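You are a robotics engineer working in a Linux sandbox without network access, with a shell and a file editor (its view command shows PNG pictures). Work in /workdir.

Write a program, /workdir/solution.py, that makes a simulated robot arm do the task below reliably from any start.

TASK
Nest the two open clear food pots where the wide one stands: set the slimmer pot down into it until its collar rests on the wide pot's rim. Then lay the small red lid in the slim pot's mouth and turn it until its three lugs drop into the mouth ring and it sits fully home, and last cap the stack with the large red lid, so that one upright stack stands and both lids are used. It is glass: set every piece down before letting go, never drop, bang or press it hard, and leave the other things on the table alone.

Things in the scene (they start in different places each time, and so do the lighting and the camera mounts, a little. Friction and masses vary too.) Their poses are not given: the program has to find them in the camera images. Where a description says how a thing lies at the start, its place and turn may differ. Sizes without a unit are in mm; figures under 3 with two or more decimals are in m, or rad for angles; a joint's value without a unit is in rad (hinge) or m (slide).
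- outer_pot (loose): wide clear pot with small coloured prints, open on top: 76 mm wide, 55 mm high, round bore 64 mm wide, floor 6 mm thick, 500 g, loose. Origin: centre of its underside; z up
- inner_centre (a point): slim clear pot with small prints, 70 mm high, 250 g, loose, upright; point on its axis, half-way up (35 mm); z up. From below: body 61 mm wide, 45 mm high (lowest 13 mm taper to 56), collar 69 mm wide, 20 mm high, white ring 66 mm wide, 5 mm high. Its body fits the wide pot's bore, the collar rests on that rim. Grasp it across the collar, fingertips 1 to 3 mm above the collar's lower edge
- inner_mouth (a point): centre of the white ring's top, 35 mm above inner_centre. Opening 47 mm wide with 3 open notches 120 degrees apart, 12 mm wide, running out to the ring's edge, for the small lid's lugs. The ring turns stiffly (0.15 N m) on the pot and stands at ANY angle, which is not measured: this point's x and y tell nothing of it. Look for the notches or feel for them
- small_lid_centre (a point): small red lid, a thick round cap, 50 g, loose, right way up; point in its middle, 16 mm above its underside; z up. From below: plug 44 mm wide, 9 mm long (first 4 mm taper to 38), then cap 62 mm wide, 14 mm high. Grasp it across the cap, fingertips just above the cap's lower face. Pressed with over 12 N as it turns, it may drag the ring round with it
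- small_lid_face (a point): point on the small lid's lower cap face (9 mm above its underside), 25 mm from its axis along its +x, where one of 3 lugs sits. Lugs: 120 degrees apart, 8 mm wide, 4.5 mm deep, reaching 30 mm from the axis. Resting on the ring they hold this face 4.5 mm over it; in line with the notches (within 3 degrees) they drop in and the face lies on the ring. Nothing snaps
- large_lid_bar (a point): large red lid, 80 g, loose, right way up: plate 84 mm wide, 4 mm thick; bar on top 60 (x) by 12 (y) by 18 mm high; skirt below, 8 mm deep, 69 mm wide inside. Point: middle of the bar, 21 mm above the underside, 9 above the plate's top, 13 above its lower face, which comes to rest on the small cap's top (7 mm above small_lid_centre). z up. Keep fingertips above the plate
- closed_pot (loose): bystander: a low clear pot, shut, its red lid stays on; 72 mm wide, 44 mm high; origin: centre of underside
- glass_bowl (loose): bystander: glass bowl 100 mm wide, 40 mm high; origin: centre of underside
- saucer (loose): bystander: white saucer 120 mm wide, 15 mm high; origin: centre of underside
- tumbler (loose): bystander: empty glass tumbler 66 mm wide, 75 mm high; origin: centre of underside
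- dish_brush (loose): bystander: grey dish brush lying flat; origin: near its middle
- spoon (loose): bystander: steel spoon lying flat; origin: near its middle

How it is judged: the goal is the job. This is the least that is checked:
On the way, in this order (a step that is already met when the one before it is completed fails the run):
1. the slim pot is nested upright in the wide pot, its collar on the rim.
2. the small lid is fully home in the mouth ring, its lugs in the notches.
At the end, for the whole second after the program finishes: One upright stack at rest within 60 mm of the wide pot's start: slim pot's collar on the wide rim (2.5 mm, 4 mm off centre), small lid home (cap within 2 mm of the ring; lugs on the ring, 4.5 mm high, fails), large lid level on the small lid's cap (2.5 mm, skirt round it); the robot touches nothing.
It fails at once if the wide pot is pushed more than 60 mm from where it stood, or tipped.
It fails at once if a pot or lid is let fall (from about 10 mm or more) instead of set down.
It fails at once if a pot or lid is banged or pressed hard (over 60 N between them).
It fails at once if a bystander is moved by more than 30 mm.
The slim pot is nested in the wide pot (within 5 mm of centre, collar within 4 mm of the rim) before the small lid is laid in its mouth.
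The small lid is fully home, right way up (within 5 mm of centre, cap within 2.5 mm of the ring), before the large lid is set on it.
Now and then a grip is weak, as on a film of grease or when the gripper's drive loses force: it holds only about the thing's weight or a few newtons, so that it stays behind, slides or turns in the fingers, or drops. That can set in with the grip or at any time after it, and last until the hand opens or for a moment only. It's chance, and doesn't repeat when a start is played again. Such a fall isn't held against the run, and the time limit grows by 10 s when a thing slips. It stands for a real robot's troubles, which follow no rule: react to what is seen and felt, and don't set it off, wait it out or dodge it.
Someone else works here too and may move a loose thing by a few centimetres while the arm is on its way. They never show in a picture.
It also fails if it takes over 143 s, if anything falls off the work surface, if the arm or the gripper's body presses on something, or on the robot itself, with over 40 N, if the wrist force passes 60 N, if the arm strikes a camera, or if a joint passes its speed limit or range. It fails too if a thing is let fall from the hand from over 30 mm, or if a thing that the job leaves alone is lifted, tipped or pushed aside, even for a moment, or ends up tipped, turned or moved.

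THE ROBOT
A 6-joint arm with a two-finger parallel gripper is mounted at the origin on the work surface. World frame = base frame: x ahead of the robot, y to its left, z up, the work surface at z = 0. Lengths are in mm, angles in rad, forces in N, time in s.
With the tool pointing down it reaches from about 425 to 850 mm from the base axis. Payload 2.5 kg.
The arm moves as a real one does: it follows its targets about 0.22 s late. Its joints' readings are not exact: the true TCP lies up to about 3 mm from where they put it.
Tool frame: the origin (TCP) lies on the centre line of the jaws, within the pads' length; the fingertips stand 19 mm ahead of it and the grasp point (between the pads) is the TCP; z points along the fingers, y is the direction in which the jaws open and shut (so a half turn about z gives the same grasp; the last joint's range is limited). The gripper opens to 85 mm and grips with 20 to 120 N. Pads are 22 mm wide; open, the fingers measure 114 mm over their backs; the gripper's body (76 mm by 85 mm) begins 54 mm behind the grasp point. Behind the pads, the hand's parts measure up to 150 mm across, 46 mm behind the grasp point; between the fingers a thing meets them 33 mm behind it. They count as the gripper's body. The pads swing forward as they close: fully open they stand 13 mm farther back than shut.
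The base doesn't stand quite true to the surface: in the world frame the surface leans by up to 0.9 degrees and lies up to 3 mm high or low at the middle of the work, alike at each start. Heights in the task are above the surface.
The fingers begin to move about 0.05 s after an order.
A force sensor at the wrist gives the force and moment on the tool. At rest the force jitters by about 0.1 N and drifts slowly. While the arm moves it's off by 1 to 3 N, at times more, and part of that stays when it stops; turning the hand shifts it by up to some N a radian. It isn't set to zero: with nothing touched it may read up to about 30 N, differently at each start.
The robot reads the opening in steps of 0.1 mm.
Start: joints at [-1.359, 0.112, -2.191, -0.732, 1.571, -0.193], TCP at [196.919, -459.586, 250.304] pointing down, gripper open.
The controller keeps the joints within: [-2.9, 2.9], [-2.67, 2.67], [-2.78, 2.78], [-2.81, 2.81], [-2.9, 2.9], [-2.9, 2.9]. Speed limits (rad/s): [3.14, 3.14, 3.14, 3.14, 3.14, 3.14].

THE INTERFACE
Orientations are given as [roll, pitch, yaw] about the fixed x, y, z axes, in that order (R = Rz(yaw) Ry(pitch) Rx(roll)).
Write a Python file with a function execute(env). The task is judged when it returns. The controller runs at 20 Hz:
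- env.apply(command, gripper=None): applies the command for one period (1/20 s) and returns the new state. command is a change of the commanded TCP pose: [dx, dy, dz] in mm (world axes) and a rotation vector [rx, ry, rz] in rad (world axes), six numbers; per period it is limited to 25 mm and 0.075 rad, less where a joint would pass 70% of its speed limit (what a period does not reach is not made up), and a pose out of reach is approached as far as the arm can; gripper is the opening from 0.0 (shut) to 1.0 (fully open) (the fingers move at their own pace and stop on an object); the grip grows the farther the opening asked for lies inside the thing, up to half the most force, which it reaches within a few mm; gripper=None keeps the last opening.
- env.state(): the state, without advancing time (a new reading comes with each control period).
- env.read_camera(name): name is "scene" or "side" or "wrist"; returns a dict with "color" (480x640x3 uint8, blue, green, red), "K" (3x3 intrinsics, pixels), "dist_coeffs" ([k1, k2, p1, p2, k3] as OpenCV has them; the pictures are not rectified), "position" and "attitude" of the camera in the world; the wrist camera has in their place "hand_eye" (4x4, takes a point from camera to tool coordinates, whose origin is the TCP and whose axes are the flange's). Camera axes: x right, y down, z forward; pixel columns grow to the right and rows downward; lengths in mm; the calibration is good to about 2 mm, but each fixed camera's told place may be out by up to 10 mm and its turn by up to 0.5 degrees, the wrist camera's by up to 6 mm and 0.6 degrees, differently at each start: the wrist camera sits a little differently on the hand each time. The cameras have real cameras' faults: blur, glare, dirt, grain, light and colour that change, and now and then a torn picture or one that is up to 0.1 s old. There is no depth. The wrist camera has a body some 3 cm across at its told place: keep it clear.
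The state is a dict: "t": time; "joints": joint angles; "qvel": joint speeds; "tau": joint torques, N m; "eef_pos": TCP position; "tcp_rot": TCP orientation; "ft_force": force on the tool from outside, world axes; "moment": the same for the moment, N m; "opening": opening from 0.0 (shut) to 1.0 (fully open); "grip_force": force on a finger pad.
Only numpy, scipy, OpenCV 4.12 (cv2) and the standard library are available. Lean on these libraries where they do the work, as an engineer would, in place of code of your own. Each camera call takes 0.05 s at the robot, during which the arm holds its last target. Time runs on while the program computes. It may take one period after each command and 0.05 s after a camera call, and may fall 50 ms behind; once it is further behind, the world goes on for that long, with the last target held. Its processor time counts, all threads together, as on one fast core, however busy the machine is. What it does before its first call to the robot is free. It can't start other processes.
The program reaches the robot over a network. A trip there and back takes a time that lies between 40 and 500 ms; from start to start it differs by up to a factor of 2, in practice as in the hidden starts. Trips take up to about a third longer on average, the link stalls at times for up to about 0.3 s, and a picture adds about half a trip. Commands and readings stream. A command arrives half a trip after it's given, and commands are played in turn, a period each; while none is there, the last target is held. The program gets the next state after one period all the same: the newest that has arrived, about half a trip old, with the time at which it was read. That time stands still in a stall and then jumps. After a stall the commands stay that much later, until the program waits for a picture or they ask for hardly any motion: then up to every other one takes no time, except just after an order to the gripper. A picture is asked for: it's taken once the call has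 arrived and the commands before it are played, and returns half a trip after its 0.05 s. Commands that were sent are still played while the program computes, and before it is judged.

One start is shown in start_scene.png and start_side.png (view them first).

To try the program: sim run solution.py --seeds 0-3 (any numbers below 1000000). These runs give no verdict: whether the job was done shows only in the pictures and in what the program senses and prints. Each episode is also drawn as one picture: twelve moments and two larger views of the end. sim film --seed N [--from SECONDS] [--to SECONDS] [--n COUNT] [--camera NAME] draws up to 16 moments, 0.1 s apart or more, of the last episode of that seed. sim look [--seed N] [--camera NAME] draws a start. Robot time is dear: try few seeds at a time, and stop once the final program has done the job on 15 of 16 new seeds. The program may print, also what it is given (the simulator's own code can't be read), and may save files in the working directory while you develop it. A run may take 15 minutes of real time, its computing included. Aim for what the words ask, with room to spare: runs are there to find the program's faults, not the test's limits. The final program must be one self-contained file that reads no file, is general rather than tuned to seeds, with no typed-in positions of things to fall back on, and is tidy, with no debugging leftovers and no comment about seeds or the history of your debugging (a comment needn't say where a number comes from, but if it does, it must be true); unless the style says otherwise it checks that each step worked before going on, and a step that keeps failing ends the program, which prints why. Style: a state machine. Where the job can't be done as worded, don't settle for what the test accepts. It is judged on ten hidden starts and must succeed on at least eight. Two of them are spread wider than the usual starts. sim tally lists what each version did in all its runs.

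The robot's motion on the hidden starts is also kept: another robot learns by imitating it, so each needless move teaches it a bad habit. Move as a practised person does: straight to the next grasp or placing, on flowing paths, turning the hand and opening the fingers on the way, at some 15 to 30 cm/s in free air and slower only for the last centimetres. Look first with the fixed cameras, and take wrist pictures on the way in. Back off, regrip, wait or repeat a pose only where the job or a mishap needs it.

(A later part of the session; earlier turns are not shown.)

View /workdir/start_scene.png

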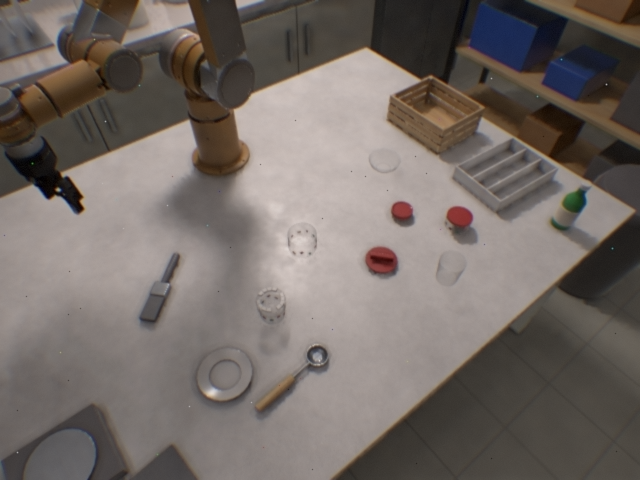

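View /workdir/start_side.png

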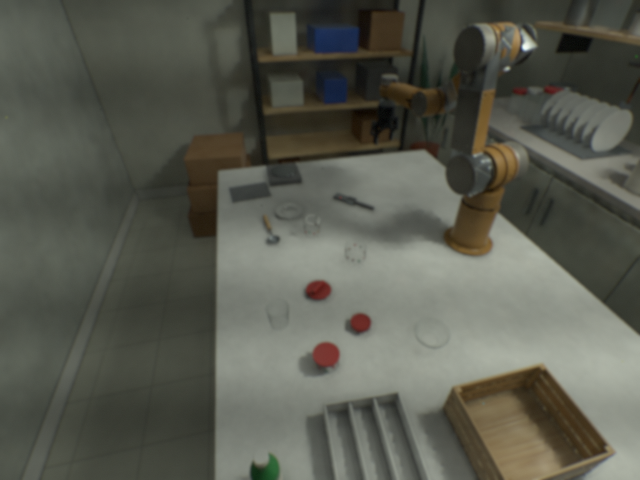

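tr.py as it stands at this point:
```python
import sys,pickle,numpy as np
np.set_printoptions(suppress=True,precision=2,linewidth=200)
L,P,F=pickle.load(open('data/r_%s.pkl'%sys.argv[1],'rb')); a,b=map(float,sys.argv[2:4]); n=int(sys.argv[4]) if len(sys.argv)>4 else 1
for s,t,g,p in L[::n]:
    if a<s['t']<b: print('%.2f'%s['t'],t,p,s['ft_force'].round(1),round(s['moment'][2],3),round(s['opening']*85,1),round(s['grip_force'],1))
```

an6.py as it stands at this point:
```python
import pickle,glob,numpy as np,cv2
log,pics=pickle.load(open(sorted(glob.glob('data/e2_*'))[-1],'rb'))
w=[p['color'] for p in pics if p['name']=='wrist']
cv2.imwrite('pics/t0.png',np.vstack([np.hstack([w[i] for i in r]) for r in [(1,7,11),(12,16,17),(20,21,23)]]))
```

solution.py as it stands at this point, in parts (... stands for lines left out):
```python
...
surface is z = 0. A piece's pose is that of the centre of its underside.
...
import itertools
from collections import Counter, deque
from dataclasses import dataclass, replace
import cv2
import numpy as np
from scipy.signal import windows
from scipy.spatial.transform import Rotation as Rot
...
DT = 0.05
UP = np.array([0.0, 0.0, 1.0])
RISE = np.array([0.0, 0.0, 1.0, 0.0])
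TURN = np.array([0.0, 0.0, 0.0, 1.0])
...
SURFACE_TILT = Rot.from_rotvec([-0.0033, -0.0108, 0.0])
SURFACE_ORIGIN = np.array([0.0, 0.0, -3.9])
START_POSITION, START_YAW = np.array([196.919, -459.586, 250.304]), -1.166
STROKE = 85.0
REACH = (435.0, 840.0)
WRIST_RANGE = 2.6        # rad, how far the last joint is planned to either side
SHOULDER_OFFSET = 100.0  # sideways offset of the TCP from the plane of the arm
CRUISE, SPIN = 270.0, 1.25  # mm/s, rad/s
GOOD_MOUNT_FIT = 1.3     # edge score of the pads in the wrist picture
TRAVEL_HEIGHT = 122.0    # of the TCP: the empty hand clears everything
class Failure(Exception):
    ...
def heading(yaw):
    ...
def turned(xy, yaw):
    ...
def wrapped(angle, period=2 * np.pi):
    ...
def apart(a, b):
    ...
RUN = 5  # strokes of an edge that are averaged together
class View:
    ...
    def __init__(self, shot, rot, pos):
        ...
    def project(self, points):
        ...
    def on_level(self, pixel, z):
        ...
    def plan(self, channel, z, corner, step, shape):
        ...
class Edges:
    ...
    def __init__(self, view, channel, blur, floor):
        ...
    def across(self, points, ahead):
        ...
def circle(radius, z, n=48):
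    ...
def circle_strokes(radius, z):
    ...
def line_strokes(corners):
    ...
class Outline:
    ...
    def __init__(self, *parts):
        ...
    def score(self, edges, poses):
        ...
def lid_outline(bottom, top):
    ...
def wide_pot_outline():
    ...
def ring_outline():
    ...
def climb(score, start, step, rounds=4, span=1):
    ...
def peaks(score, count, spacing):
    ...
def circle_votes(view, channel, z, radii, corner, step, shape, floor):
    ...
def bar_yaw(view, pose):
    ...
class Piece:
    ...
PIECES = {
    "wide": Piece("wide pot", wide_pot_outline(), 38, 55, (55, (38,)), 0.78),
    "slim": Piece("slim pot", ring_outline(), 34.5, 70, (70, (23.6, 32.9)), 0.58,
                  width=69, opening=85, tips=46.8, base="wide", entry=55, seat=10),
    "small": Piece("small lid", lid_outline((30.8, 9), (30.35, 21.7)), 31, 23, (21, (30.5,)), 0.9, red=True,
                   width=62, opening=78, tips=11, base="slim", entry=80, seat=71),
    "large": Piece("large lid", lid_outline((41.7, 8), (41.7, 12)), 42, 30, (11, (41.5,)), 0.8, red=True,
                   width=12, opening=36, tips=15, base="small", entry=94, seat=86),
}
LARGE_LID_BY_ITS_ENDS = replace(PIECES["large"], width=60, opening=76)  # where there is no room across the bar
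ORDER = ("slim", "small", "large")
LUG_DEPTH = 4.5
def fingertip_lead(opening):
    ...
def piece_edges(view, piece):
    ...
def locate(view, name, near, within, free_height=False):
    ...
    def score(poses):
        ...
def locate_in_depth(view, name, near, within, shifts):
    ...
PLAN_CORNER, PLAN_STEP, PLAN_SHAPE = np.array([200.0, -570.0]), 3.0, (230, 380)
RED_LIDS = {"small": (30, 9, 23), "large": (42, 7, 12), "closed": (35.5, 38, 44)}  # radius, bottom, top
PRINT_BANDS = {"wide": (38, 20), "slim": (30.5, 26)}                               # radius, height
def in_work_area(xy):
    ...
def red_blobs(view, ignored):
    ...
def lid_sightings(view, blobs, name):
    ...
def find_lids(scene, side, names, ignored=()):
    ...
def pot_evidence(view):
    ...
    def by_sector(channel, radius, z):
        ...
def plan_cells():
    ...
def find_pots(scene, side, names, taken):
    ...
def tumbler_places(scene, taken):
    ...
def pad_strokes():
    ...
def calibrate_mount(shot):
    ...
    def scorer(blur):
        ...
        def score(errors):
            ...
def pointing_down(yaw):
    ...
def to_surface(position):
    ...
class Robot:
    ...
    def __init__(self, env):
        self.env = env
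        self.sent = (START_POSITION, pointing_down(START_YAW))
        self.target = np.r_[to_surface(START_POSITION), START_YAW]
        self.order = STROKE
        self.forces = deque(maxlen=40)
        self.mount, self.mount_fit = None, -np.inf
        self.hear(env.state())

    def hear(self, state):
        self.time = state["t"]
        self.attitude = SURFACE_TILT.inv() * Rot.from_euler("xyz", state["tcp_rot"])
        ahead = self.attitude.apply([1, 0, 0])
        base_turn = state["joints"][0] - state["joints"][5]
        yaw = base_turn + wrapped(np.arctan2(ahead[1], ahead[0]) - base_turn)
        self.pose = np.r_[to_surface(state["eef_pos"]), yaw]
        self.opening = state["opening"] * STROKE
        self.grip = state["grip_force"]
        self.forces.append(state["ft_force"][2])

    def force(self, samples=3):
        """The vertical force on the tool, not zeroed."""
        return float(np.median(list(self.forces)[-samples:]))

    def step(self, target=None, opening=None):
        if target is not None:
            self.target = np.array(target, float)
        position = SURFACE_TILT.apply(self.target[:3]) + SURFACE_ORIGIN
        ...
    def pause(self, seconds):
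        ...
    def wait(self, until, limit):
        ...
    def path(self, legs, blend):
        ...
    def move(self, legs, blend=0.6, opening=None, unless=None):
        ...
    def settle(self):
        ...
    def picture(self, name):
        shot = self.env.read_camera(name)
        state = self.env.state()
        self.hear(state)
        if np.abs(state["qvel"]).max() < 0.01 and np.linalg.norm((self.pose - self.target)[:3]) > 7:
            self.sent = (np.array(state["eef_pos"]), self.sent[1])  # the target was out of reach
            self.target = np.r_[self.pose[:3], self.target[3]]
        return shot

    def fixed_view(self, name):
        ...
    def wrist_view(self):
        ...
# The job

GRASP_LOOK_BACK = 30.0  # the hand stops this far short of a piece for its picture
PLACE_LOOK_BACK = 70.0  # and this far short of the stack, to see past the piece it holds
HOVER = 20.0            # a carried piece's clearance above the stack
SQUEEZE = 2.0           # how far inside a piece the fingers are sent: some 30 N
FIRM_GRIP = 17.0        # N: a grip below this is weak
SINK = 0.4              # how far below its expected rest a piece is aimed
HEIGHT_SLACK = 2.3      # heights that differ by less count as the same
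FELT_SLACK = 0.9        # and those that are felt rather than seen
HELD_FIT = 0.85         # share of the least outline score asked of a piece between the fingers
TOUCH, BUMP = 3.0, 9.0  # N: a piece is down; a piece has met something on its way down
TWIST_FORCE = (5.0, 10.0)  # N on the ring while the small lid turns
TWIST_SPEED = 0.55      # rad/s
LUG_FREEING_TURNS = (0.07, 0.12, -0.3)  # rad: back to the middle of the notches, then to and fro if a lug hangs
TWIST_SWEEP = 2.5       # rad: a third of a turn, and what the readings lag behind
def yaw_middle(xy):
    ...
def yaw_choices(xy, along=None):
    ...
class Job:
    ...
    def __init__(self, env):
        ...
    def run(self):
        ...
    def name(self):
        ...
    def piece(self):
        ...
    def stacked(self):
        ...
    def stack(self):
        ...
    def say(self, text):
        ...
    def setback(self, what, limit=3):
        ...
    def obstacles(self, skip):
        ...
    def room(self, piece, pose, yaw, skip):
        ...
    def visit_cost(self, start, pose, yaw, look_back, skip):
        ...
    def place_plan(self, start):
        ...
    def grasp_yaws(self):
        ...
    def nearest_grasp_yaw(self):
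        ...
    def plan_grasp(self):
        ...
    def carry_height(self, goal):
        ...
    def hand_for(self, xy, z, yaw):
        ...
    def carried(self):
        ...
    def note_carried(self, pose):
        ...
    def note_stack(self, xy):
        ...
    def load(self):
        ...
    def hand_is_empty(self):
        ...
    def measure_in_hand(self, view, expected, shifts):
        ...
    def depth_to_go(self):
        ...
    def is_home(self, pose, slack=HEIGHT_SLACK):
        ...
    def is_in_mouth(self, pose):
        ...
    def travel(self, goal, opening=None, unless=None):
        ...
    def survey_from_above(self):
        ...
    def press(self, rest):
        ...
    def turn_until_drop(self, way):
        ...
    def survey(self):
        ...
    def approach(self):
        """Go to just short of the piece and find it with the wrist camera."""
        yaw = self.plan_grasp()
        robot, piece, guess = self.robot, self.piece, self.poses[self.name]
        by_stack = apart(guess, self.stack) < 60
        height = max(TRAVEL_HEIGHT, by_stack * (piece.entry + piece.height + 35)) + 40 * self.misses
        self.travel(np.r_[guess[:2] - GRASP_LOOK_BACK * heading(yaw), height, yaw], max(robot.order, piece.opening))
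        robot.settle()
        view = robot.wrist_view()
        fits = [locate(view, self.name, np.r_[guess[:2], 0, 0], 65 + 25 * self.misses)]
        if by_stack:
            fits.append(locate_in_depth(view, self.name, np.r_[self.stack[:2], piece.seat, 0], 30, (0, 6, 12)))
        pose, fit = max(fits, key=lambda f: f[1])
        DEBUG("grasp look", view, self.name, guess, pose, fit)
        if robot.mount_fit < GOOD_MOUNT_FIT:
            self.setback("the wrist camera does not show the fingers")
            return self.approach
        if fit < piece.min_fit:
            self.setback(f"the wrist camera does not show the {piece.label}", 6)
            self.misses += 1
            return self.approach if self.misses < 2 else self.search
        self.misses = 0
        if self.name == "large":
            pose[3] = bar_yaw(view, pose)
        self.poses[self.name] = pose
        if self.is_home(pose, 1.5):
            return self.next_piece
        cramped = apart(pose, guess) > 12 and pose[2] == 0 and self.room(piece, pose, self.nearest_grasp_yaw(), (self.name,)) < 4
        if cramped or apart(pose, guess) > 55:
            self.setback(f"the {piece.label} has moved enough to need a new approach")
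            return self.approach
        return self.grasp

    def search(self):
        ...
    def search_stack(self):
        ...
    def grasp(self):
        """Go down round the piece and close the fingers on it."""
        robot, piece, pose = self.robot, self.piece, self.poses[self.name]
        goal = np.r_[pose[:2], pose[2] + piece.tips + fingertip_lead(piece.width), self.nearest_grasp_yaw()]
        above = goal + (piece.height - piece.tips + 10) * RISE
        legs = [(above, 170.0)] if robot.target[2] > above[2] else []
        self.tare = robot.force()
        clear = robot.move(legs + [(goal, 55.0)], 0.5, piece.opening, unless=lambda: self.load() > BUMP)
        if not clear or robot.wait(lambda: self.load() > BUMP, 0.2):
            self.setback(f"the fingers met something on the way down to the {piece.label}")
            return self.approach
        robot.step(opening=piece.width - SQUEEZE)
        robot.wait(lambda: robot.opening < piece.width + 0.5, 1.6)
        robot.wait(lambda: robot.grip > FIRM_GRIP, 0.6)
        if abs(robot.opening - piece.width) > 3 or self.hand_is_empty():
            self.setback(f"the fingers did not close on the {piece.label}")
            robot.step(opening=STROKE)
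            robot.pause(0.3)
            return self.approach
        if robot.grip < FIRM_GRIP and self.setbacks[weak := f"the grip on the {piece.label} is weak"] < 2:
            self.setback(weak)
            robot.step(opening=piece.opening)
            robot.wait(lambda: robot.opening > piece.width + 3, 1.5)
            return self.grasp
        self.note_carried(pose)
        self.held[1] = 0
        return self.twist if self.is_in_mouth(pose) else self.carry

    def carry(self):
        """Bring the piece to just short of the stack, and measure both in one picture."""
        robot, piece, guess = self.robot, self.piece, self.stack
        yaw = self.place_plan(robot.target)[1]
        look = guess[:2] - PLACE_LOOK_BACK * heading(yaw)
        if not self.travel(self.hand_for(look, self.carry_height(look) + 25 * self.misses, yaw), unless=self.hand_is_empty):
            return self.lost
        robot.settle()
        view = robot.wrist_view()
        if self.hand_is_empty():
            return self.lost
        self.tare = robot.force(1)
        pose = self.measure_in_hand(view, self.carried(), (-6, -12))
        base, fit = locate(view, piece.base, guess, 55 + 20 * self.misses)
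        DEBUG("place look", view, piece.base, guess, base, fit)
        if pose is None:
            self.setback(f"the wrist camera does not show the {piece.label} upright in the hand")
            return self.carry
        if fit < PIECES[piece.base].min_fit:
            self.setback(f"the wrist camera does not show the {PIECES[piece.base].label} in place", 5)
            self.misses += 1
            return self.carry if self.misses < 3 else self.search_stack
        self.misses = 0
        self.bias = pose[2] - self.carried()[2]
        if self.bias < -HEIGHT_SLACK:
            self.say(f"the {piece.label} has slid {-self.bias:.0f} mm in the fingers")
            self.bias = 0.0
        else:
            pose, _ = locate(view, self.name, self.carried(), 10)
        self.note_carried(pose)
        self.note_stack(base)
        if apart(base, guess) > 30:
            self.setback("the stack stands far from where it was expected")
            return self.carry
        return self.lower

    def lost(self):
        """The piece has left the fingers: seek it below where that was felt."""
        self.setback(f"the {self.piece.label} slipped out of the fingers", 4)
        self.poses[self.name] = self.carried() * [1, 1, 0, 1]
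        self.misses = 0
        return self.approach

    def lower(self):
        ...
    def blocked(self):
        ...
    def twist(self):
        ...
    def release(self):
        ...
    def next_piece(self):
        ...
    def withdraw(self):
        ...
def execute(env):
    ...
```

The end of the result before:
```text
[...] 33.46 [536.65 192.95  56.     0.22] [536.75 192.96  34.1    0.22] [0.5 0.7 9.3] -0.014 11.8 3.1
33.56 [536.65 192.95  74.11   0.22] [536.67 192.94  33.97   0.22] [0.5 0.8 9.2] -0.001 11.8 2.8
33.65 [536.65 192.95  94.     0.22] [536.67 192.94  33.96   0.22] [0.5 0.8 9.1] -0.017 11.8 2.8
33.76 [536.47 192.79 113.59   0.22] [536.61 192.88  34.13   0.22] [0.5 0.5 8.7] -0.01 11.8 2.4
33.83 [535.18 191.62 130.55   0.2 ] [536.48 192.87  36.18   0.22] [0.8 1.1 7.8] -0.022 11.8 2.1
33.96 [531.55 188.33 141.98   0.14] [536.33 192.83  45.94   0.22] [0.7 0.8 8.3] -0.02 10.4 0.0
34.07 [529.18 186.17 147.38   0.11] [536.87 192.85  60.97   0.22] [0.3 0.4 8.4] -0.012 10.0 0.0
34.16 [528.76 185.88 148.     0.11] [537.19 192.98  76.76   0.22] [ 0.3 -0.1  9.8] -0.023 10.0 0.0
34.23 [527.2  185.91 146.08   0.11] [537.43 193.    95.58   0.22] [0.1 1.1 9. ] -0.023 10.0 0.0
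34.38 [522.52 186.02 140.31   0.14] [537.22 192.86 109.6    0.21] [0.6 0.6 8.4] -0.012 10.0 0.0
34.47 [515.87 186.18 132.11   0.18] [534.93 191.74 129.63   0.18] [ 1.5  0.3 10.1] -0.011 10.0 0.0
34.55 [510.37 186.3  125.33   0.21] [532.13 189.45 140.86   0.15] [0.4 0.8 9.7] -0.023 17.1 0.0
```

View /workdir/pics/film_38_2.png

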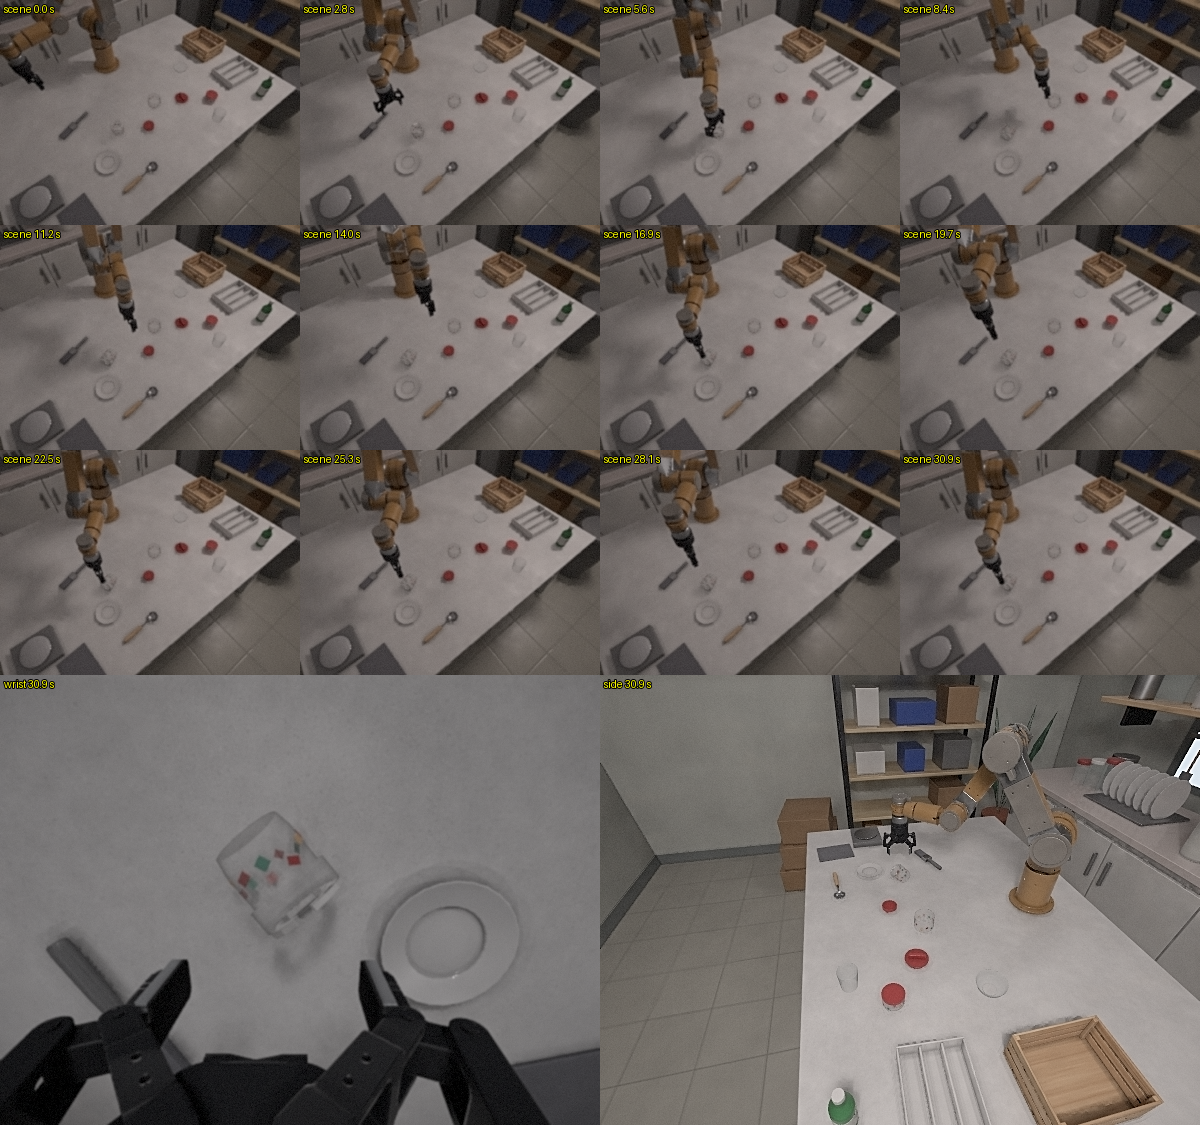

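```bash
cd /workdir; python3 - <<'E'
s=open('/workdir/solution.py').read()
def rep(a,b):
    global s
    assert s.count(a)==1,(s.count(a),a); s=s.replace(a,b)
rep('''        self.forces.append(''','''        if self.grip > 1:
            self.last_gripping = self.pose
        self.forces.append(''')
rep('''        self.forces = deque(maxlen=40)
''','''        self.forces = deque(maxlen=3)
        self.last_gripping = self.target
''')
rep('''    def force(self, samples=3):
        """The vertical force on the tool, not zeroed."""
        return float(np.median(list(self.forces)[-samples:]))''','''    def force(self):
        """The vertical force on the tool, not zeroed."""
        return float(np.median(self.forces))''')
rep("self.tare = robot.force(1)","self.tare = robot.force()")
rep('''        self.hear(state)
        if np.abs''','''        self.forces.clear()
        self.hear(state)
        if np.abs''')
rep("self.poses[self.name] = self.carried() * [1, 1, 0, 1]","self.poses[self.name] = self.robot.last_gripping * [1, 1, 0, 1] + self.held[3] * TURN")
rep('''does not show the {piece.label}", 6)''','''does not show the {piece.label} upright", 4)''')
open('/workdir/solution.py','w').write(s)
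E
cat > mot.py <<'E'
import pickle,glob,numpy as np,cv2
np.set_printoptions(suppress=True,precision=1,linewidth=200)
for f in sorted(glob.glob('data/r_*')):
    L,P,F=pickle.load(open(f,'rb')); out=[]
    for p in P[2:]:
        k=p['step']; z=np.array([l[0]['ft_force'][2] for l in L[k:k+30]]); 
        if len(z)>25 and L[k+10][1][2]<L[k][1][2]: out.append((z-p['after']['ft_force'][2]).max())
    print(f,np.array(out))
im=np.full((900,1800,3),255,np.uint8)
for r,k in enumerate(['37422','51998','56530']):
    L,P,F=pickle.load(open('data/r_%s.pkl'%k,'rb')); t,i=np.unique([l[0]['t'] for l in L],return_index=True); p=np.array([l[3] for l in L])[i]
    v=np.linalg.norm(p[2:,:3]-p[:-2,:3],axis=1)/(t[2:]-t[:-2]); y0=r*300+290
    for y,c,tt in [(v*.8,(0,0,255),t[1:-1]),(p[:,2],(255,0,0),t),(p[:,3]*40+140,(0,150,0),t)]: cv2.polylines(im,[np.c_[tt*38,y0-y].astype(np.int32)],False,c)
    for s in range(0,47,5): cv2.putText(im,str(s),(s*38,y0+9),0,.4,(0,0,0))
cv2.imwrite('pics/t0.png',im)
E
python3 mot.py
```

View /workdir/pics/t0.png

```text
data/r_27720.pkl [0.7 1.4 1.5 0.7 1.4 1.5]
data/r_28336.pkl [0.3 0.6 1.4 1.3 1.1 0.7]
data/r_34164.pkl [0.7 1.2 0.9 0.8 0.8 1.5 1.  1.7]
data/r_35092.pkl [1.1 1.6 1.9 0.8 2.1 2.4 0.9 0.8 0.8 1.6 1.5 0.9 0.5]
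data/r_36841.pkl [2.  1.  1.6 1.2 1.1 0.8]
data/r_37422.pkl [0.3 0.5 1.3 1.6 1.  0.7]
data/r_39070.pkl [1.3 1.1 0.9 0.8 0.8 1. ]
data/r_39527.pkl [0.7 1.  0.8 1.1 1.6 1.2]
data/r_40014.pkl [1.2 0.6 1.6 1.3 1.5 0.8]
data/r_42548.pkl [1.1 1.4 1.1 0.5 1.1 1.4]
data/r_49983.pkl [1.1 1.4 1.6 0.5 0.7 1.4]
data/r_51998.pkl [0.2 1.1 0.5 1.1 1.2 1. ]
data/r_52355.pkl [0.7 1.3 1.6 2.3 2.6 2.1 2.1]
data/r_52866.pkl [0.8 0.8 1.4 1.1 1.8 1.1]
data/r_56530.pkl [0.9 1.2 2.1 0.8 1.5 0.7]
data/r_70152.pkl [0.3 0.7 1.1 0.5 1.  0.9 1. ]
```

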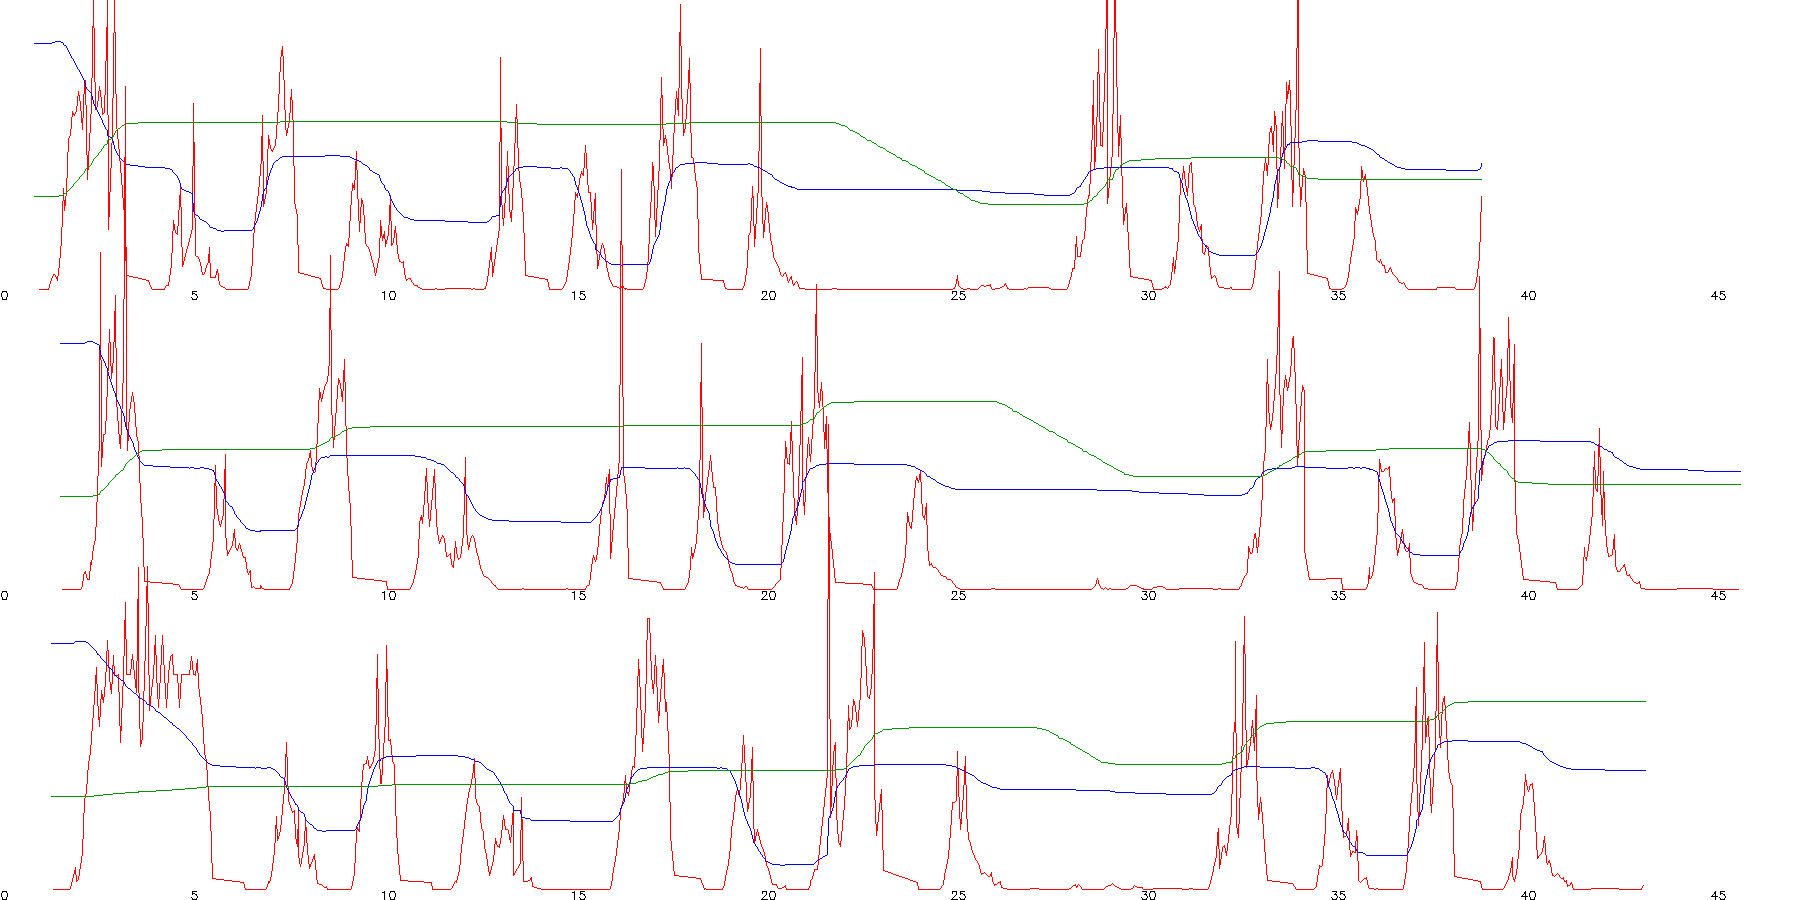

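```bash
cd /workdir; sed -i '/^ *DEBUGP\?(/d; s/^SINK = 0.4  /SINK = 0.7  /' solution.py; cat solution.py; awk 'length>120' solution.py | wc -l
```

```text
"""Nest the slim pot in the wide pot, twist the small lid home and cap the stack with the large lid.

The fixed cameras find the pieces roughly. One wrist picture on the way in fixes each grasp and each
placing, the open fingertips serving to correct the wrist camera's told place. Pieces are set down by
feel, and the small lid's lugs find their notches by feel as well.

Lengths are in mm. A pose is [x, y, z, yaw] in the surface frame: the base frame tilted so that the work
surface is z = 0. A piece's pose is that of the centre of its underside.
"""
import itertools
from collections import Counter, deque
from dataclasses import dataclass, replace

import cv2
import numpy as np
from scipy.signal import windows
from scipy.spatial.transform import Rotation as Rot

cv2.setNumThreads(1)

DT = 0.05
UP = np.array([0.0, 0.0, 1.0])
RISE = np.array([0.0, 0.0, 1.0, 0.0])
TURN = np.array([0.0, 0.0, 0.0, 1.0])

# The work surface in the base frame, calibrated by touching it with the fingertips.
SURFACE_TILT = Rot.from_rotvec([-0.0033, -0.0108, 0.0])
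SURFACE_ORIGIN = np.array([0.0, 0.0, -3.9])

START_POSITION, START_YAW = np.array([196.919, -459.586, 250.304]), -1.166
STROKE = 85.0
REACH = (435.0, 840.0)
WRIST_RANGE = 2.6        # rad, how far the last joint is planned to either side
SHOULDER_OFFSET = 100.0  # sideways offset of the TCP from the plane of the arm
CRUISE, SPIN = 270.0, 1.25  # mm/s, rad/s
GOOD_MOUNT_FIT = 1.3     # edge score of the pads in the wrist picture
TRAVEL_HEIGHT = 122.0    # of the TCP: the empty hand clears everything


class Failure(Exception):
    """The job cannot go on."""


def heading(yaw):
    return np.array([np.cos(yaw), np.sin(yaw)])


def turned(xy, yaw):
    c, s = heading(yaw)
    return np.array([c * xy[0] - s * xy[1], s * xy[0] + c * xy[1]])


def wrapped(angle, period=2 * np.pi):
    return (angle + period / 2) % period - period / 2


def apart(a, b):
    return float(np.hypot(a[0] - b[0], a[1] - b[1]))


# ---------------------------------------------------------------------------------------------------
# Pictures and outline fitting

RUN = 5  # strokes of an edge that are averaged together


class View:
    """An undistorted picture and the pose of the camera that took it."""

    def __init__(self, shot, rot, pos):
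        self.K = np.asarray(shot["K"], float)
        self.rot, self.pos = rot, np.asarray(pos, float)
        self.image = cv2.undistort(shot["color"], self.K, np.asarray(shot["dist_coeffs"], float)).astype(np.float32)
        self.grey = np.log(self.image @ np.float32([0.2, 0.55, 0.25]) + 10)
        white = np.median(self.image[40:280:4, 80:560:4].reshape(-1, 3), axis=0) + 1
        blue, green, red = cv2.split(self.image * (white.mean() / white))
        self.red = red - green - 1.5 * np.maximum(green - blue, 0)
        self.redness = self.red / (red + green + 10)

    def project(self, points):
        p = (points - self.pos) @ (self.rot @ self.K.T)
        return p[..., :2] / p[..., 2:]

    def on_level(self, pixel, z):
        """Where the ray through a pixel meets the level z."""
        ray = self.rot @ np.linalg.solve(self.K, np.r_[pixel, 1])
        return (self.pos + ray * (z - self.pos[2]) / ray[2])[:2]

    def plan(self, channel, z, corner, step, shape):
        """A channel as seen on the level z; the row index runs along x and the column index along y."""
        to_world = np.c_[[0, step, 0], [step, 0, 0], np.r_[corner, z] - self.pos]
        return cv2.warpPerspective(channel, self.K @ self.rot.T @ to_world, shape[::-1],
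                                   flags=cv2.INTER_LINEAR | cv2.WARP_INVERSE_MAP)


class Edges:
    """The gradient of a picture channel, scaled by the contrast around each pixel."""

    def __init__(self, view, channel, blur, floor):
        self.view = view
        smooth = cv2.GaussianBlur(channel, (0, 0), blur)
        gx, gy = (cv2.Scharr(smooth, cv2.CV_32F, *d, scale=1 / 32) for d in ((1, 0), (0, 1)))
        contrast = cv2.sqrt(np.maximum(cv2.blur(gx * gx + gy * gy, (17, 17)), 0)) + floor
        self.gradient = cv2.merge([gx / contrast, gy / contrast])

    def across(self, points, ahead):
        """How steeply the channel rises to the right of each stroke from a point to the one ahead of it."""
        pixel = self.view.project(points)
        along = self.view.project(ahead) - pixel
        g = cv2.remap(self.gradient, pixel.astype(np.float32), None, cv2.INTER_LINEAR)
        return (g[..., 1] * along[..., 0] - g[..., 0] * along[..., 1]) / np.hypot(along[..., 0], along[..., 1])


def circle(radius, z, n=48):
    a = np.linspace(0, 2 * np.pi, n, endpoint=False)
    return np.c_[radius * np.cos(a), radius * np.sin(a), np.full(n, z)]


def circle_strokes(radius, z):
    points = circle(radius, z, 18 * RUN)
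    return np.stack([points, points + 0.01 * np.cross(UP, points)], 1)


def line_strokes(corners):
    """A run of strokes along each side of a polyline."""
    corners = np.asarray(corners, float)
    sides = np.diff(corners, axis=0)[:, None]
    points = corners[:-1, None] + sides * (np.arange(RUN)[:, None] + 0.5) / RUN
    return np.stack([points, points + 0.01 * sides], 2).reshape(-1, 2, 3)


class Outline:
    """The edges of an upright thing, as runs of short strokes that go anticlockwise round its material.

    Each part is (strokes, side, signed). With side 1 or -1 an edge shows only where the wall it bounds faces
    the camera or is averted from it; with 0 it always does. A signed edge must be darker within than without.
    """

    def __init__(self, *parts):
        strokes, sides, signs = zip(*parts)
        runs = [len(part) // RUN for part in strokes]
        self.strokes = np.concatenate(strokes).reshape(-1, 3)
        self.side, self.signed = np.repeat(sides, runs), np.repeat(signs, runs)

    def score(self, edges, poses):
        """Mean edge strength along the visible runs, for each of the poses."""
        placed = self.strokes @ Rot.from_rotvec(poses[:, 3:] * UP).inv().as_matrix() + poses[:, None, :3]
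        points, ahead = placed[:, 0::2], placed[:, 1::2]
        along, sight = (ahead - points)[:, RUN // 2::RUN], edges.view.pos - points[:, RUN // 2::RUN]
        seen = (along[..., 1] * sight[..., 0] - along[..., 0] * sight[..., 1]) * self.side >= 0
        strength = edges.across(points, ahead).reshape(len(poses), -1, RUN).mean(2)
        return (np.where(self.signed, strength, np.abs(strength)) * seen).sum(1) / seen.sum(1)


def lid_outline(bottom, top):
    """The silhouette between two circles, each given as (radius, height)."""
    return Outline((circle_strokes(*bottom), 1, True), (circle_strokes(*top), -1, True))


def wide_pot_outline():
    """The rim, and the foot seen through the glass. The wall may be lighter or darker than the table."""
    return Outline((circle_strokes(37.7, 0), 0, False), (circle_strokes(38, 55), -1, False))


def ring_outline():
    """The slim pot's mouth ring: three sectors with a notch between them, each of four segments with dark seams."""
    parts = []
    for first in (0, 120, 240):
        a = np.radians(first + np.linspace(13.2, 106.8, 5))
        spokes = np.c_[np.cos(a), np.sin(a), np.zeros(5)]
        top = line_strokes(np.r_[33.2 * spokes, 24 * spokes[::-1], 33.2 * spokes[:1]] + 70 * UP)
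        parts += [(top, 0, False), (top - 5 * UP, 1, False)]
        for spoke in spokes[1:-1]:
            seam, aside = line_strokes(np.outer([25, 32], spoke) + 70 * UP), 0.6 * np.cross(spoke, UP)
            parts += [(seam + aside, 0, True), (seam[:, ::-1] - aside, 0, True)]
    return Outline(*parts)


def climb(score, start, step, rounds=4, span=1):
    """Maximise a batched score on ever finer grids. A step of zero holds that coordinate."""
    best, step = np.array(start, float), np.array(step, float)
    grid = np.array(list(itertools.product(*[range(-span, span + 1) if s else [0] for s in step])))
    for _ in range(5 * rounds):
        tries = best + grid * step
        values = score(tries)
        k = values.argmax()
        best = tries[k]
        if np.abs(grid[k]).max() < span:
            step, rounds = step / 2, rounds - 1
            if not rounds:
                break
    return best, float(values[k])


def peaks(score, count, spacing):
    """The highest well separated maxima of a map, as (index pair, value)."""
    score, found = score.copy(), []
    for _ in range(count):
        _, value, _, (col, row) = cv2.minMaxLoc(score)
        found.append((np.array([row, col]), value))
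        cv2.circle(score, (col, row), int(spacing), -1.0, -1)
    return found


def circle_votes(view, channel, z, radii, corner, step, shape, floor):
    """For each cell of a plan of the level z: how well edges of either sign follow circles about it."""
    plan = cv2.GaussianBlur(view.plan(channel, z, corner, step, shape), (0, 0), 0.9)
    gx, gy = (cv2.Scharr(plan, cv2.CV_32F, *d, scale=1 / 32) for d in ((1, 0), (0, 1)))
    energy = gx * gx + gy * gy + floor ** 2
    half = int(max(radii) / step) + 3
    dy, dx = np.mgrid[-half:half + 1, -half:half + 1]
    weight = sum(np.exp(-0.5 * (np.hypot(dx, dy) - r / step) ** 2) for r in radii)
    kernel = weight / weight.sum() * np.exp(2j * np.arctan2(dy, dx))
    return (cv2.filter2D((gx * gx - gy * gy) / energy, -1, kernel.real, borderType=cv2.BORDER_CONSTANT)
            + cv2.filter2D(2 * gx * gy / energy, -1, kernel.imag, borderType=cv2.BORDER_CONSTANT))


def bar_yaw(view, pose):
    """Direction of the large lid's bar: that of the lines within its plate."""
    plan = view.plan(np.log(view.image[..., 2] + 10), pose[2] + 21, pose[:2] - 30, 0.75, (81, 81))
    plan = cv2.GaussianBlur(plan, (0, 0), 1.5) - cv2.GaussianBlur(plan, (0, 0), 6)
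    along_x, along_y = np.gradient(plan)
    inside = np.hypot(*np.mgrid[-40:41, -40:41]) < 30
    return np.angle(((along_x + 1j * along_y)[inside] ** 2).sum()) / 2 + np.pi / 2


# ---------------------------------------------------------------------------------------------------
# The pieces

@dataclass(frozen=True)
class Piece:
    label: str
    outline: Outline
    radius: float
    height: float
    circles: tuple        # (height, radii) of the circles it is first sought by in a wrist picture
    min_fit: float        # least outline score that counts as seeing it
    red: bool = False
    width: float = 0.0    # between the pads
    opening: float = 0.0  # of the fingers on the way in and out
    tips: float = 0.0     # height of the fingertips above its underside when held
    base: str = ""        # the piece it goes on
    entry: float = 0.0    # height of its underside when it first meets the stack
    seat: float = 0.0     # height of its underside when home


PIECES = {
    "wide": Piece("wide pot", wide_pot_outline(), 38, 55, (55, (38,)), 0.78),
    "slim": Piece("slim pot", ring_outline(), 34.5, 70, (70, (23.6, 32.9)), 0.58,
                  width=69, opening=85, tips=46.8, base="wide", entry=55, seat=10),
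    "small": Piece("small lid", lid_outline((30.8, 9), (30.35, 21.7)), 31, 23, (21, (30.5,)), 0.9, red=True,
                   width=62, opening=78, tips=11, base="slim", entry=80, seat=71),
    "large": Piece("large lid", lid_outline((41.7, 8), (41.7, 12)), 42, 30, (11, (41.5,)), 0.8, red=True,
                   width=12, opening=36, tips=15, base="small", entry=94, seat=86),
}
LARGE_LID_BY_ITS_ENDS = replace(PIECES["large"], width=60, opening=76)  # where there is no room across the bar
ORDER = ("slim", "small", "large")
LUG_DEPTH = 4.5


def fingertip_lead(opening):
    """How far the fingertips stand ahead of the TCP."""
    return np.interp(opening, [12, 36, 62, 69, 78, 85], [19, 18, 13.5, 11.5, 8.6, 6])


def piece_edges(view, piece):
    if piece.red:
        return Edges(view, -view.red, 1.0, 2.0)
    edges = Edges(view, view.grey, 0.8, 0.0015)
    lids = cv2.morphologyEx((view.redness > 0.15).astype(np.uint8), cv2.MORPH_OPEN, np.ones((17, 17)))
    edges.gradient[cv2.dilate(lids, np.ones((11, 11))) > 0] = 0
    return edges


def locate(view, name, near, within, free_height=False):
    """Fit a piece's outline in a wrist picture near a pose. Returns the best pose and its score."""
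    piece = PIECES[name]
    edges = piece_edges(view, piece)
    z, radii = piece.circles
    step = 0.75
    half = int((within + piece.radius + 5) / step)
    corner = near[:2] - half * step
    channel, floor = (view.red, 3.0) if piece.red else (view.grey, 0.006)
    votes = circle_votes(view, channel, near[2] + z, radii, corner, step, (2 * half + 1,) * 2, floor)
    votes[np.hypot(*np.mgrid[-half:half + 1, -half:half + 1]) * step > within] = -1

    def score(poses):
        return piece.outline.score(edges, poses)

    notched = name == "slim"
    fits = []
    for cell, _ in peaks(votes, 3, 3 / step):
        pose = np.r_[corner + cell * step, near[2:]]
        if notched:
            tries = pose + np.radians(np.arange(0, 120, 2))[:, None] * TURN
            pose = tries[score(tries).argmax()]
        fits.append(climb(score, pose, [0.8, 0.8, 0, 0.025 * notched], 2))
    pose = max(fits, key=lambda fit: fit[1])[0]
    return climb(score, pose, [0.4, 0.4, 0.8 * free_height, 0.01 * notched], 3)


def locate_in_depth(view, name, near, within, shifts):
    """Fit a piece whose height is in doubt as well, starting from each of the shifts in height."""
    return max((locate(view, name, near + dz * RISE, within, True) for dz in shifts), key=lambda fit: fit[1])


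# ---------------------------------------------------------------------------------------------------
# The fixed cameras

PLAN_CORNER, PLAN_STEP, PLAN_SHAPE = np.array([200.0, -570.0]), 3.0, (230, 380)
RED_LIDS = {"small": (30, 9, 23), "large": (42, 7, 12), "closed": (35.5, 38, 44)}  # radius, bottom, top
PRINT_BANDS = {"wide": (38, 20), "slim": (30.5, 26)}                               # radius, height


def in_work_area(xy):
    distance = np.hypot(xy[..., 0], xy[..., 1])
    return (distance > REACH[0] - 60) & (distance < REACH[1] + 30) & (xy[..., 0] > PLAN_CORNER[0])


def red_blobs(view, ignored):
    """Centre and area, in pixels, of each red patch but those that show the ignored points."""
    red = cv2.GaussianBlur(view.red, (0, 0), 0.8)
    _, labels, stats, _ = cv2.connectedComponentsWithStats((cv2.blur(view.redness, (3, 3)) > 0.07).astype(np.uint8))
    blobs = []
    for label in np.flatnonzero((stats[:, cv2.CC_STAT_AREA] > 50) & (stats[:, cv2.CC_STAT_AREA] < 3000)):
        rows, cols = np.nonzero(labels == label)
        strong = red[rows, cols] >= 0.4 * np.percentile(red[rows, cols], 70)
        hull = cv2.convexHull(np.c_[cols, rows][strong].astype(np.float32))
        m = cv2.moments(hull)
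        if m["m00"] > 30:
            blobs.append((np.array([m["m10"], m["m01"]]) / m["m00"], m["m00"] + cv2.arcLength(hull, True) / 3))
    return [blob for blob in blobs if all(apart(blob[0], view.project(point)) > 10 for point in ignored)]


def lid_sightings(view, blobs, name):
    """Each blob taken as the named lid: (blob number, place, misfit in size)."""
< truncated lines 337-723 >
...e] = np.r_[xy[:2], self.poses[name][2:]]

    def load(self):
        """The force with which the carried piece presses down."""
        return self.robot.force() - self.tare

    def hand_is_empty(self):
        return self.robot.grip < 1 and self.robot.opening < self.piece.width - 0.7 * SQUEEZE

    def measure_in_hand(self, view, expected, shifts):
        """The pose of the piece between the fingers, or None. It is also sought at the shifts from its expected height."""
        pose, fit = locate(view, self.name, expected, 10, True)
        if fit < 1.2 * self.piece.min_fit or abs(pose[2] - expected[2]) > HEIGHT_SLACK:
            pose, fit = max((pose, fit), locate_in_depth(view, self.name, expected, 14, shifts), key=lambda f: f[1])
        return pose if fit > HELD_FIT * self.piece.min_fit else None

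    def depth_to_go(self):
        """How far the carried piece is above its seat."""
        return self.carried()[2] - self.piece.seat

    def is_home(self, pose, slack=HEIGHT_SLACK):
        return apart(pose, self.stack) < 8 and -2 * HEIGHT_SLACK < pose[2] - self.piece.seat < slack

    def is_in_mouth(self, pose):
        """Whether this is the small lid with its plug in the ring, home or not."""
        return self.name == "small" and apart(pose, self.stack) < 8 and pose[2] < self.piece.seat + LUG_DEPTH + 2

    # -- moving

    def travel(self, goal, opening=None, unless=None):
        """Rise clear if the hand is low, and go to the goal."""
        here = self.robot.target
        rise = goal[2] - here[2]
        legs = [(here + rise * RISE, min(200.0, rise / 0.35))] if rise > 3 else []
        return self.robot.move(legs + [(goal, CRUISE)], opening=opening, unless=unless)

    def survey_from_above(self):
        """Raise the hand out of the fixed cameras' way and take their pictures."""
        robot = self.robot
        self.travel(np.r_[robot.target[:2], 280, robot.target[3]])
        robot.settle()
        self.misses = 0
        return robot.fixed_view("scene"), robot.fixed_view("side")

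    def press(self, rest):
        """Feel the piece down onto what should carry it at about the height rest.

        The arm is stiff and its readings come late, so the force is bounded by never leading them by much.
        """
        robot = self.robot
        aim, floor = rest - self.held[2] - SINK, self.piece.seat - self.held[2] - HEIGHT_SLACK
        tare_range = (self.tare - TOUCH, self.tare + TOUCH)
        for lead in np.arange(0.75, 2.0, 0.01):
            on_its_way = self.carried()[2] > rest + 1
            if self.load() > (BUMP if on_its_way else TOUCH) or robot.pose[2] < floor + 0.8 or self.hand_is_empty():
                return
            if on_its_way:
                self.tare = np.clip(self.tare + 0.2 * np.clip(self.load(), -1, 1), *tare_range)
            z = max(min(aim, robot.pose[2] - lead), robot.pose[2] - 2, floor)
            robot.step(robot.target - np.clip(robot.target[2] - z, 0, 0.4) * RISE)

    def turn_until_drop(self, way):
        """Turn the small lid, lightly pressed on the ring. Returns whether the hand sank as its lugs dropped in."""
        robot = self.robot
        dropped_below, end, speed = robot.pose[2] - 0.55, robot.target[3] + way * TWIST_SWEEP, 0.0
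        while robot.pose[2] > dropped_below and (end - robot.target[3]) * way > 0:
            speed = min(speed + TWIST_SPEED / 4, TWIST_SPEED)
            slack = self.load() < TWIST_FORCE[0] and robot.pose[2] - robot.target[2] < 2
            lift = 0.01 * (self.load() > TWIST_FORCE[1]) - 0.015 * slack
            robot.step(robot.target + way * speed * DT * TURN + lift * RISE)
        for share in (0.6, 0.3):
            robot.step(robot.target + share * way * speed * DT * TURN)
        return robot.wait(lambda: robot.pose[2] < dropped_below, 0.7)

    # -- states

    def survey(self):
        """Find all the pieces, and the taller bystanders, with the fixed cameras."""
        scene, side = self.robot.fixed_view("scene"), self.robot.fixed_view("side")
        found = find_lids(scene, side, list(RED_LIDS))
        found.update(find_pots(scene, side, ["wide", "slim"], list(found.values())))
        missing = [PIECES[name].label for name in PIECES if name not in found]
        if missing:
            self.setback(f"the fixed cameras do not show the {' or the '.join(missing)}", 5)
            return self.survey
        self.poses = {name: np.r_[found[name], 0, 0] for name in PIECES}
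        self.poses["large"][3] = bar_yaw(scene, self.poses["large"])
        self.bystanders = [(place, 33, 75) for place in tumbler_places(scene, list(found.values()))]
        if "closed" in found:
            self.bystanders.append((found["closed"], 36, 44))
        return self.approach

    def approach(self):
        """Go to just short of the piece and find it with the wrist camera."""
        yaw = self.plan_grasp()
        robot, piece, guess = self.robot, self.piece, self.poses[self.name]
        by_stack = apart(guess, self.stack) < 60
        height = max(TRAVEL_HEIGHT, by_stack * (piece.entry + piece.height + 35)) + 40 * self.misses
        self.travel(np.r_[guess[:2] - GRASP_LOOK_BACK * heading(yaw), height, yaw], max(robot.order, piece.opening))
        robot.settle()
        view = robot.wrist_view()
        fits = [locate(view, self.name, np.r_[guess[:2], 0, 0], 65 + 25 * self.misses)]
        if by_stack:
            fits.append(locate_in_depth(view, self.name, np.r_[self.stack[:2], piece.seat, 0], 30, (0, 6, 12)))
        pose, fit = max(fits, key=lambda f: f[1])
        if robot.mount_fit < GOOD_MOUNT_FIT:
            self.setback("the wrist camera does not show the fingers")
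            return self.approach
        if fit < piece.min_fit:
            self.setback(f"the wrist camera does not show the {piece.label} upright", 4)
            self.misses += 1
            return self.approach if self.misses < 2 else self.search
        self.misses = 0
        if self.name == "large":
            pose[3] = bar_yaw(view, pose)
        self.poses[self.name] = pose
        if self.is_home(pose, 1.5):
            return self.next_piece
        cramped = apart(pose, guess) > 12 and pose[2] == 0 and self.room(piece, pose, self.nearest_grasp_yaw(), (self.name,)) < 4
        if cramped or apart(pose, guess) > 55:
            self.setback(f"the {piece.label} has moved enough to need a new approach")
            return self.approach
        return self.grasp

    def search(self):
        """Look for the piece with the fixed cameras."""
        views = self.survey_from_above()
        others = {name: pose for name, pose in self.poses.items() if name != self.name}
        if self.piece.red:
            ignored = [pose[:3] + 14 * UP for name, pose in others.items() if PIECES[name].red]
            found = find_lids(*views, [self.name, "closed"], ignored)
        else:
            found = find_pots(*views, [self.name], list(others.values()))
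        if self.name in found:
            self.poses[self.name] = np.r_[found[self.name], 0, self.poses[self.name][3]]
        else:
            self.setback(f"the fixed cameras do not show the {self.piece.label} standing upright", 1)
        return self.approach

    def search_stack(self):
        """Look for the wide pot with the fixed cameras, past the piece in the hand."""
        views = self.survey_from_above()
        taken = [view.on_level(view.project(self.carried()[:3] + 25 * UP), 20) for view in views]
        found = find_pots(*views, ["wide"], taken + [self.poses[name] for name in self.todo[1:]])
        if found:
            self.note_stack(found["wide"])
        return self.carry

    def grasp(self):
        """Go down round the piece and close the fingers on it."""
        robot, piece, pose = self.robot, self.piece, self.poses[self.name]
        goal = np.r_[pose[:2], pose[2] + piece.tips + fingertip_lead(piece.width), self.nearest_grasp_yaw()]
        above = goal + (piece.height - piece.tips + 10) * RISE
        legs = [(above, 170.0)] if robot.target[2] > above[2] else []
        self.tare = robot.force()
        clear = robot.move(legs + [(goal, 55.0)], 0.5, piece.opening, unless=lambda: self.load() > BUMP)
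        if not clear or robot.wait(lambda: self.load() > BUMP, 0.2):
            self.setback(f"the fingers met something on the way down to the {piece.label}")
            return self.approach
        robot.step(opening=piece.width - SQUEEZE)
        robot.wait(lambda: robot.opening < piece.width + 0.5, 1.6)
        robot.wait(lambda: robot.grip > FIRM_GRIP, 0.6)
        if abs(robot.opening - piece.width) > 3 or self.hand_is_empty():
            self.setback(f"the fingers did not close on the {piece.label}")
            robot.step(opening=STROKE)
            robot.pause(0.3)
            return self.approach
        if robot.grip < FIRM_GRIP and self.setbacks[weak := f"the grip on the {piece.label} is weak"] < 2:
            self.setback(weak)
            robot.step(opening=piece.opening)
            robot.wait(lambda: robot.opening > piece.width + 3, 1.5)
            return self.grasp
        self.note_carried(pose)
        self.held[1] = 0
        return self.twist if self.is_in_mouth(pose) else self.carry

    def carry(self):
        """Bring the piece to just short of the stack, and measure both in one picture."""
        robot, piece, guess = self.robot, self.piece, self.stack
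        yaw = self.place_plan(robot.target)[1]
        look = guess[:2] - PLACE_LOOK_BACK * heading(yaw)
        if not self.travel(self.hand_for(look, self.carry_height(look) + 25 * self.misses, yaw), unless=self.hand_is_empty):
            return self.lost
        robot.settle()
        view = robot.wrist_view()
        if self.hand_is_empty():
            return self.lost
        self.tare = robot.force()
        pose = self.measure_in_hand(view, self.carried(), (-6, -12))
        base, fit = locate(view, piece.base, guess, 55 + 20 * self.misses)
        if pose is None:
            self.setback(f"the wrist camera does not show the {piece.label} upright in the hand")
            return self.carry
        if fit < PIECES[piece.base].min_fit:
            self.setback(f"the wrist camera does not show the {PIECES[piece.base].label} in place", 5)
            self.misses += 1
            return self.carry if self.misses < 3 else self.search_stack
        self.misses = 0
        self.bias = pose[2] - self.carried()[2]
        if self.bias < -HEIGHT_SLACK:
            self.say(f"the {piece.label} has slid {-self.bias:.0f} mm in the fingers")
            self.bias = 0.0
        else:
            pose, _ = locate(view, self.name, self.carried(), 10)
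        self.note_carried(pose)
        self.note_stack(base)
        if apart(base, guess) > 30:
            self.setback("the stack stands far from where it was expected")
            return self.carry
        return self.lower

    def lost(self):
        """The piece has left the fingers: seek it below where that was felt."""
        self.setback(f"the {self.piece.label} slipped out of the fingers", 4)
        self.poses[self.name] = self.robot.last_gripping * [1, 1, 0, 1] + self.held[3] * TURN
        self.misses = 0
        return self.approach

    def lower(self):
        """Move over the stack, enter it and set the piece down."""
        robot, piece = self.robot, self.piece
        rest = piece.seat + (LUG_DEPTH if self.name == "small" else 0)
        profile = [(piece.entry + 12, 150.0), (max(piece.entry - 1, rest + 5), 32.0), (rest + 5, 80.0), (rest - SINK, 14.0)]
        legs = [(self.hand_for(self.stack, z, robot.target[3]), speed) for z, speed in profile]
        if robot.move(legs, 0.5, unless=lambda: self.load() > BUMP or self.hand_is_empty()):
            self.press(rest)
        if self.hand_is_empty():
            return self.lost
        if self.carried()[2] > rest + HEIGHT_SLACK:
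            return self.blocked
        return self.twist if self.name == "small" else self.release

    def blocked(self):
        """The piece stopped high: either it has slid down in the fingers and is in, or it missed."""
        robot = self.robot
        robot.move([(np.r_[robot.target[:2], robot.pose[2], robot.target[3]], 200.0)], 0.15)
        robot.settle()
        pose = self.measure_in_hand(robot.wrist_view(), self.carried(), (-6, -12))
        if pose is not None and (self.is_home(pose - self.bias * RISE) or self.is_in_mouth(pose - self.bias * RISE)):
            self.note_carried(pose - self.bias * RISE)
            return self.twist if self.name == "small" else self.release
        self.setback(f"the {self.piece.label} did not go into place")
        return self.carry

    def twist(self):
        """Turn the small lid until its lugs drop into the notches, and follow it down."""
        robot, seat = self.robot, self.piece.seat
        self.press(seat + LUG_DEPTH)
        way = np.copysign(1, yaw_middle(robot.target) - robot.target[3])
        if self.depth_to_go() > LUG_DEPTH - 1.5 and not self.turn_until_drop(way):
            return self.release
        for back_turn in LUG_FREEING_TURNS:
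            if self.depth_to_go() < FELT_SLACK:
                break
            robot.move([(robot.target - way * back_turn * TURN, CRUISE)], 0.2)
            robot.wait(lambda: self.load() < BUMP, 1.0)
            self.press(seat)
        return self.release

    def release(self):
        """Open the fingers, and see that the piece is home before leaving it."""
        robot, piece = self.robot, self.piece
        felt_home = abs(self.depth_to_go()) < FELT_SLACK
        robot.step(opening=piece.opening)
        robot.pause(0.2)
        expected = np.r_[self.carried()[:2], piece.seat, 0]
        pose = self.measure_in_hand(robot.wrist_view(), expected, (4, 9))
        if not robot.wait(lambda: robot.opening > piece.opening - 3, 1.5):
            raise Failure(f"the fingers do not let go of the {piece.label}")
        if pose is None:
            self.setback(f"the {piece.label} is not seen where it was set down")
            self.poses[self.name] = self.carried()
            return self.approach
        self.poses[self.name] = pose = pose - self.bias * RISE
        if self.is_home(pose, HEIGHT_SLACK if felt_home else 1.5):
            return self.next_piece
        self.setback(f"the {piece.label} is not home", 4)
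        pose[3] = robot.target[3] + np.pi / 2 * self.by_its_ends
        return self.grasp

    def next_piece(self):
        self.say(f"the {self.piece.label} is home")
        self.poses[self.name][2] = self.piece.seat
        self.todo.pop(0)
        return self.approach if self.todo else self.withdraw

    def withdraw(self):
        self.robot.move([(self.robot.target + 50 * RISE, 150.0)], 0.5)
        self.say("the stack is complete")
        return None


def execute(env):
    job = Job(env)
    try:
        job.run()
    except Failure as failure:
        job.say(f"stopped: {failure}")
8
```

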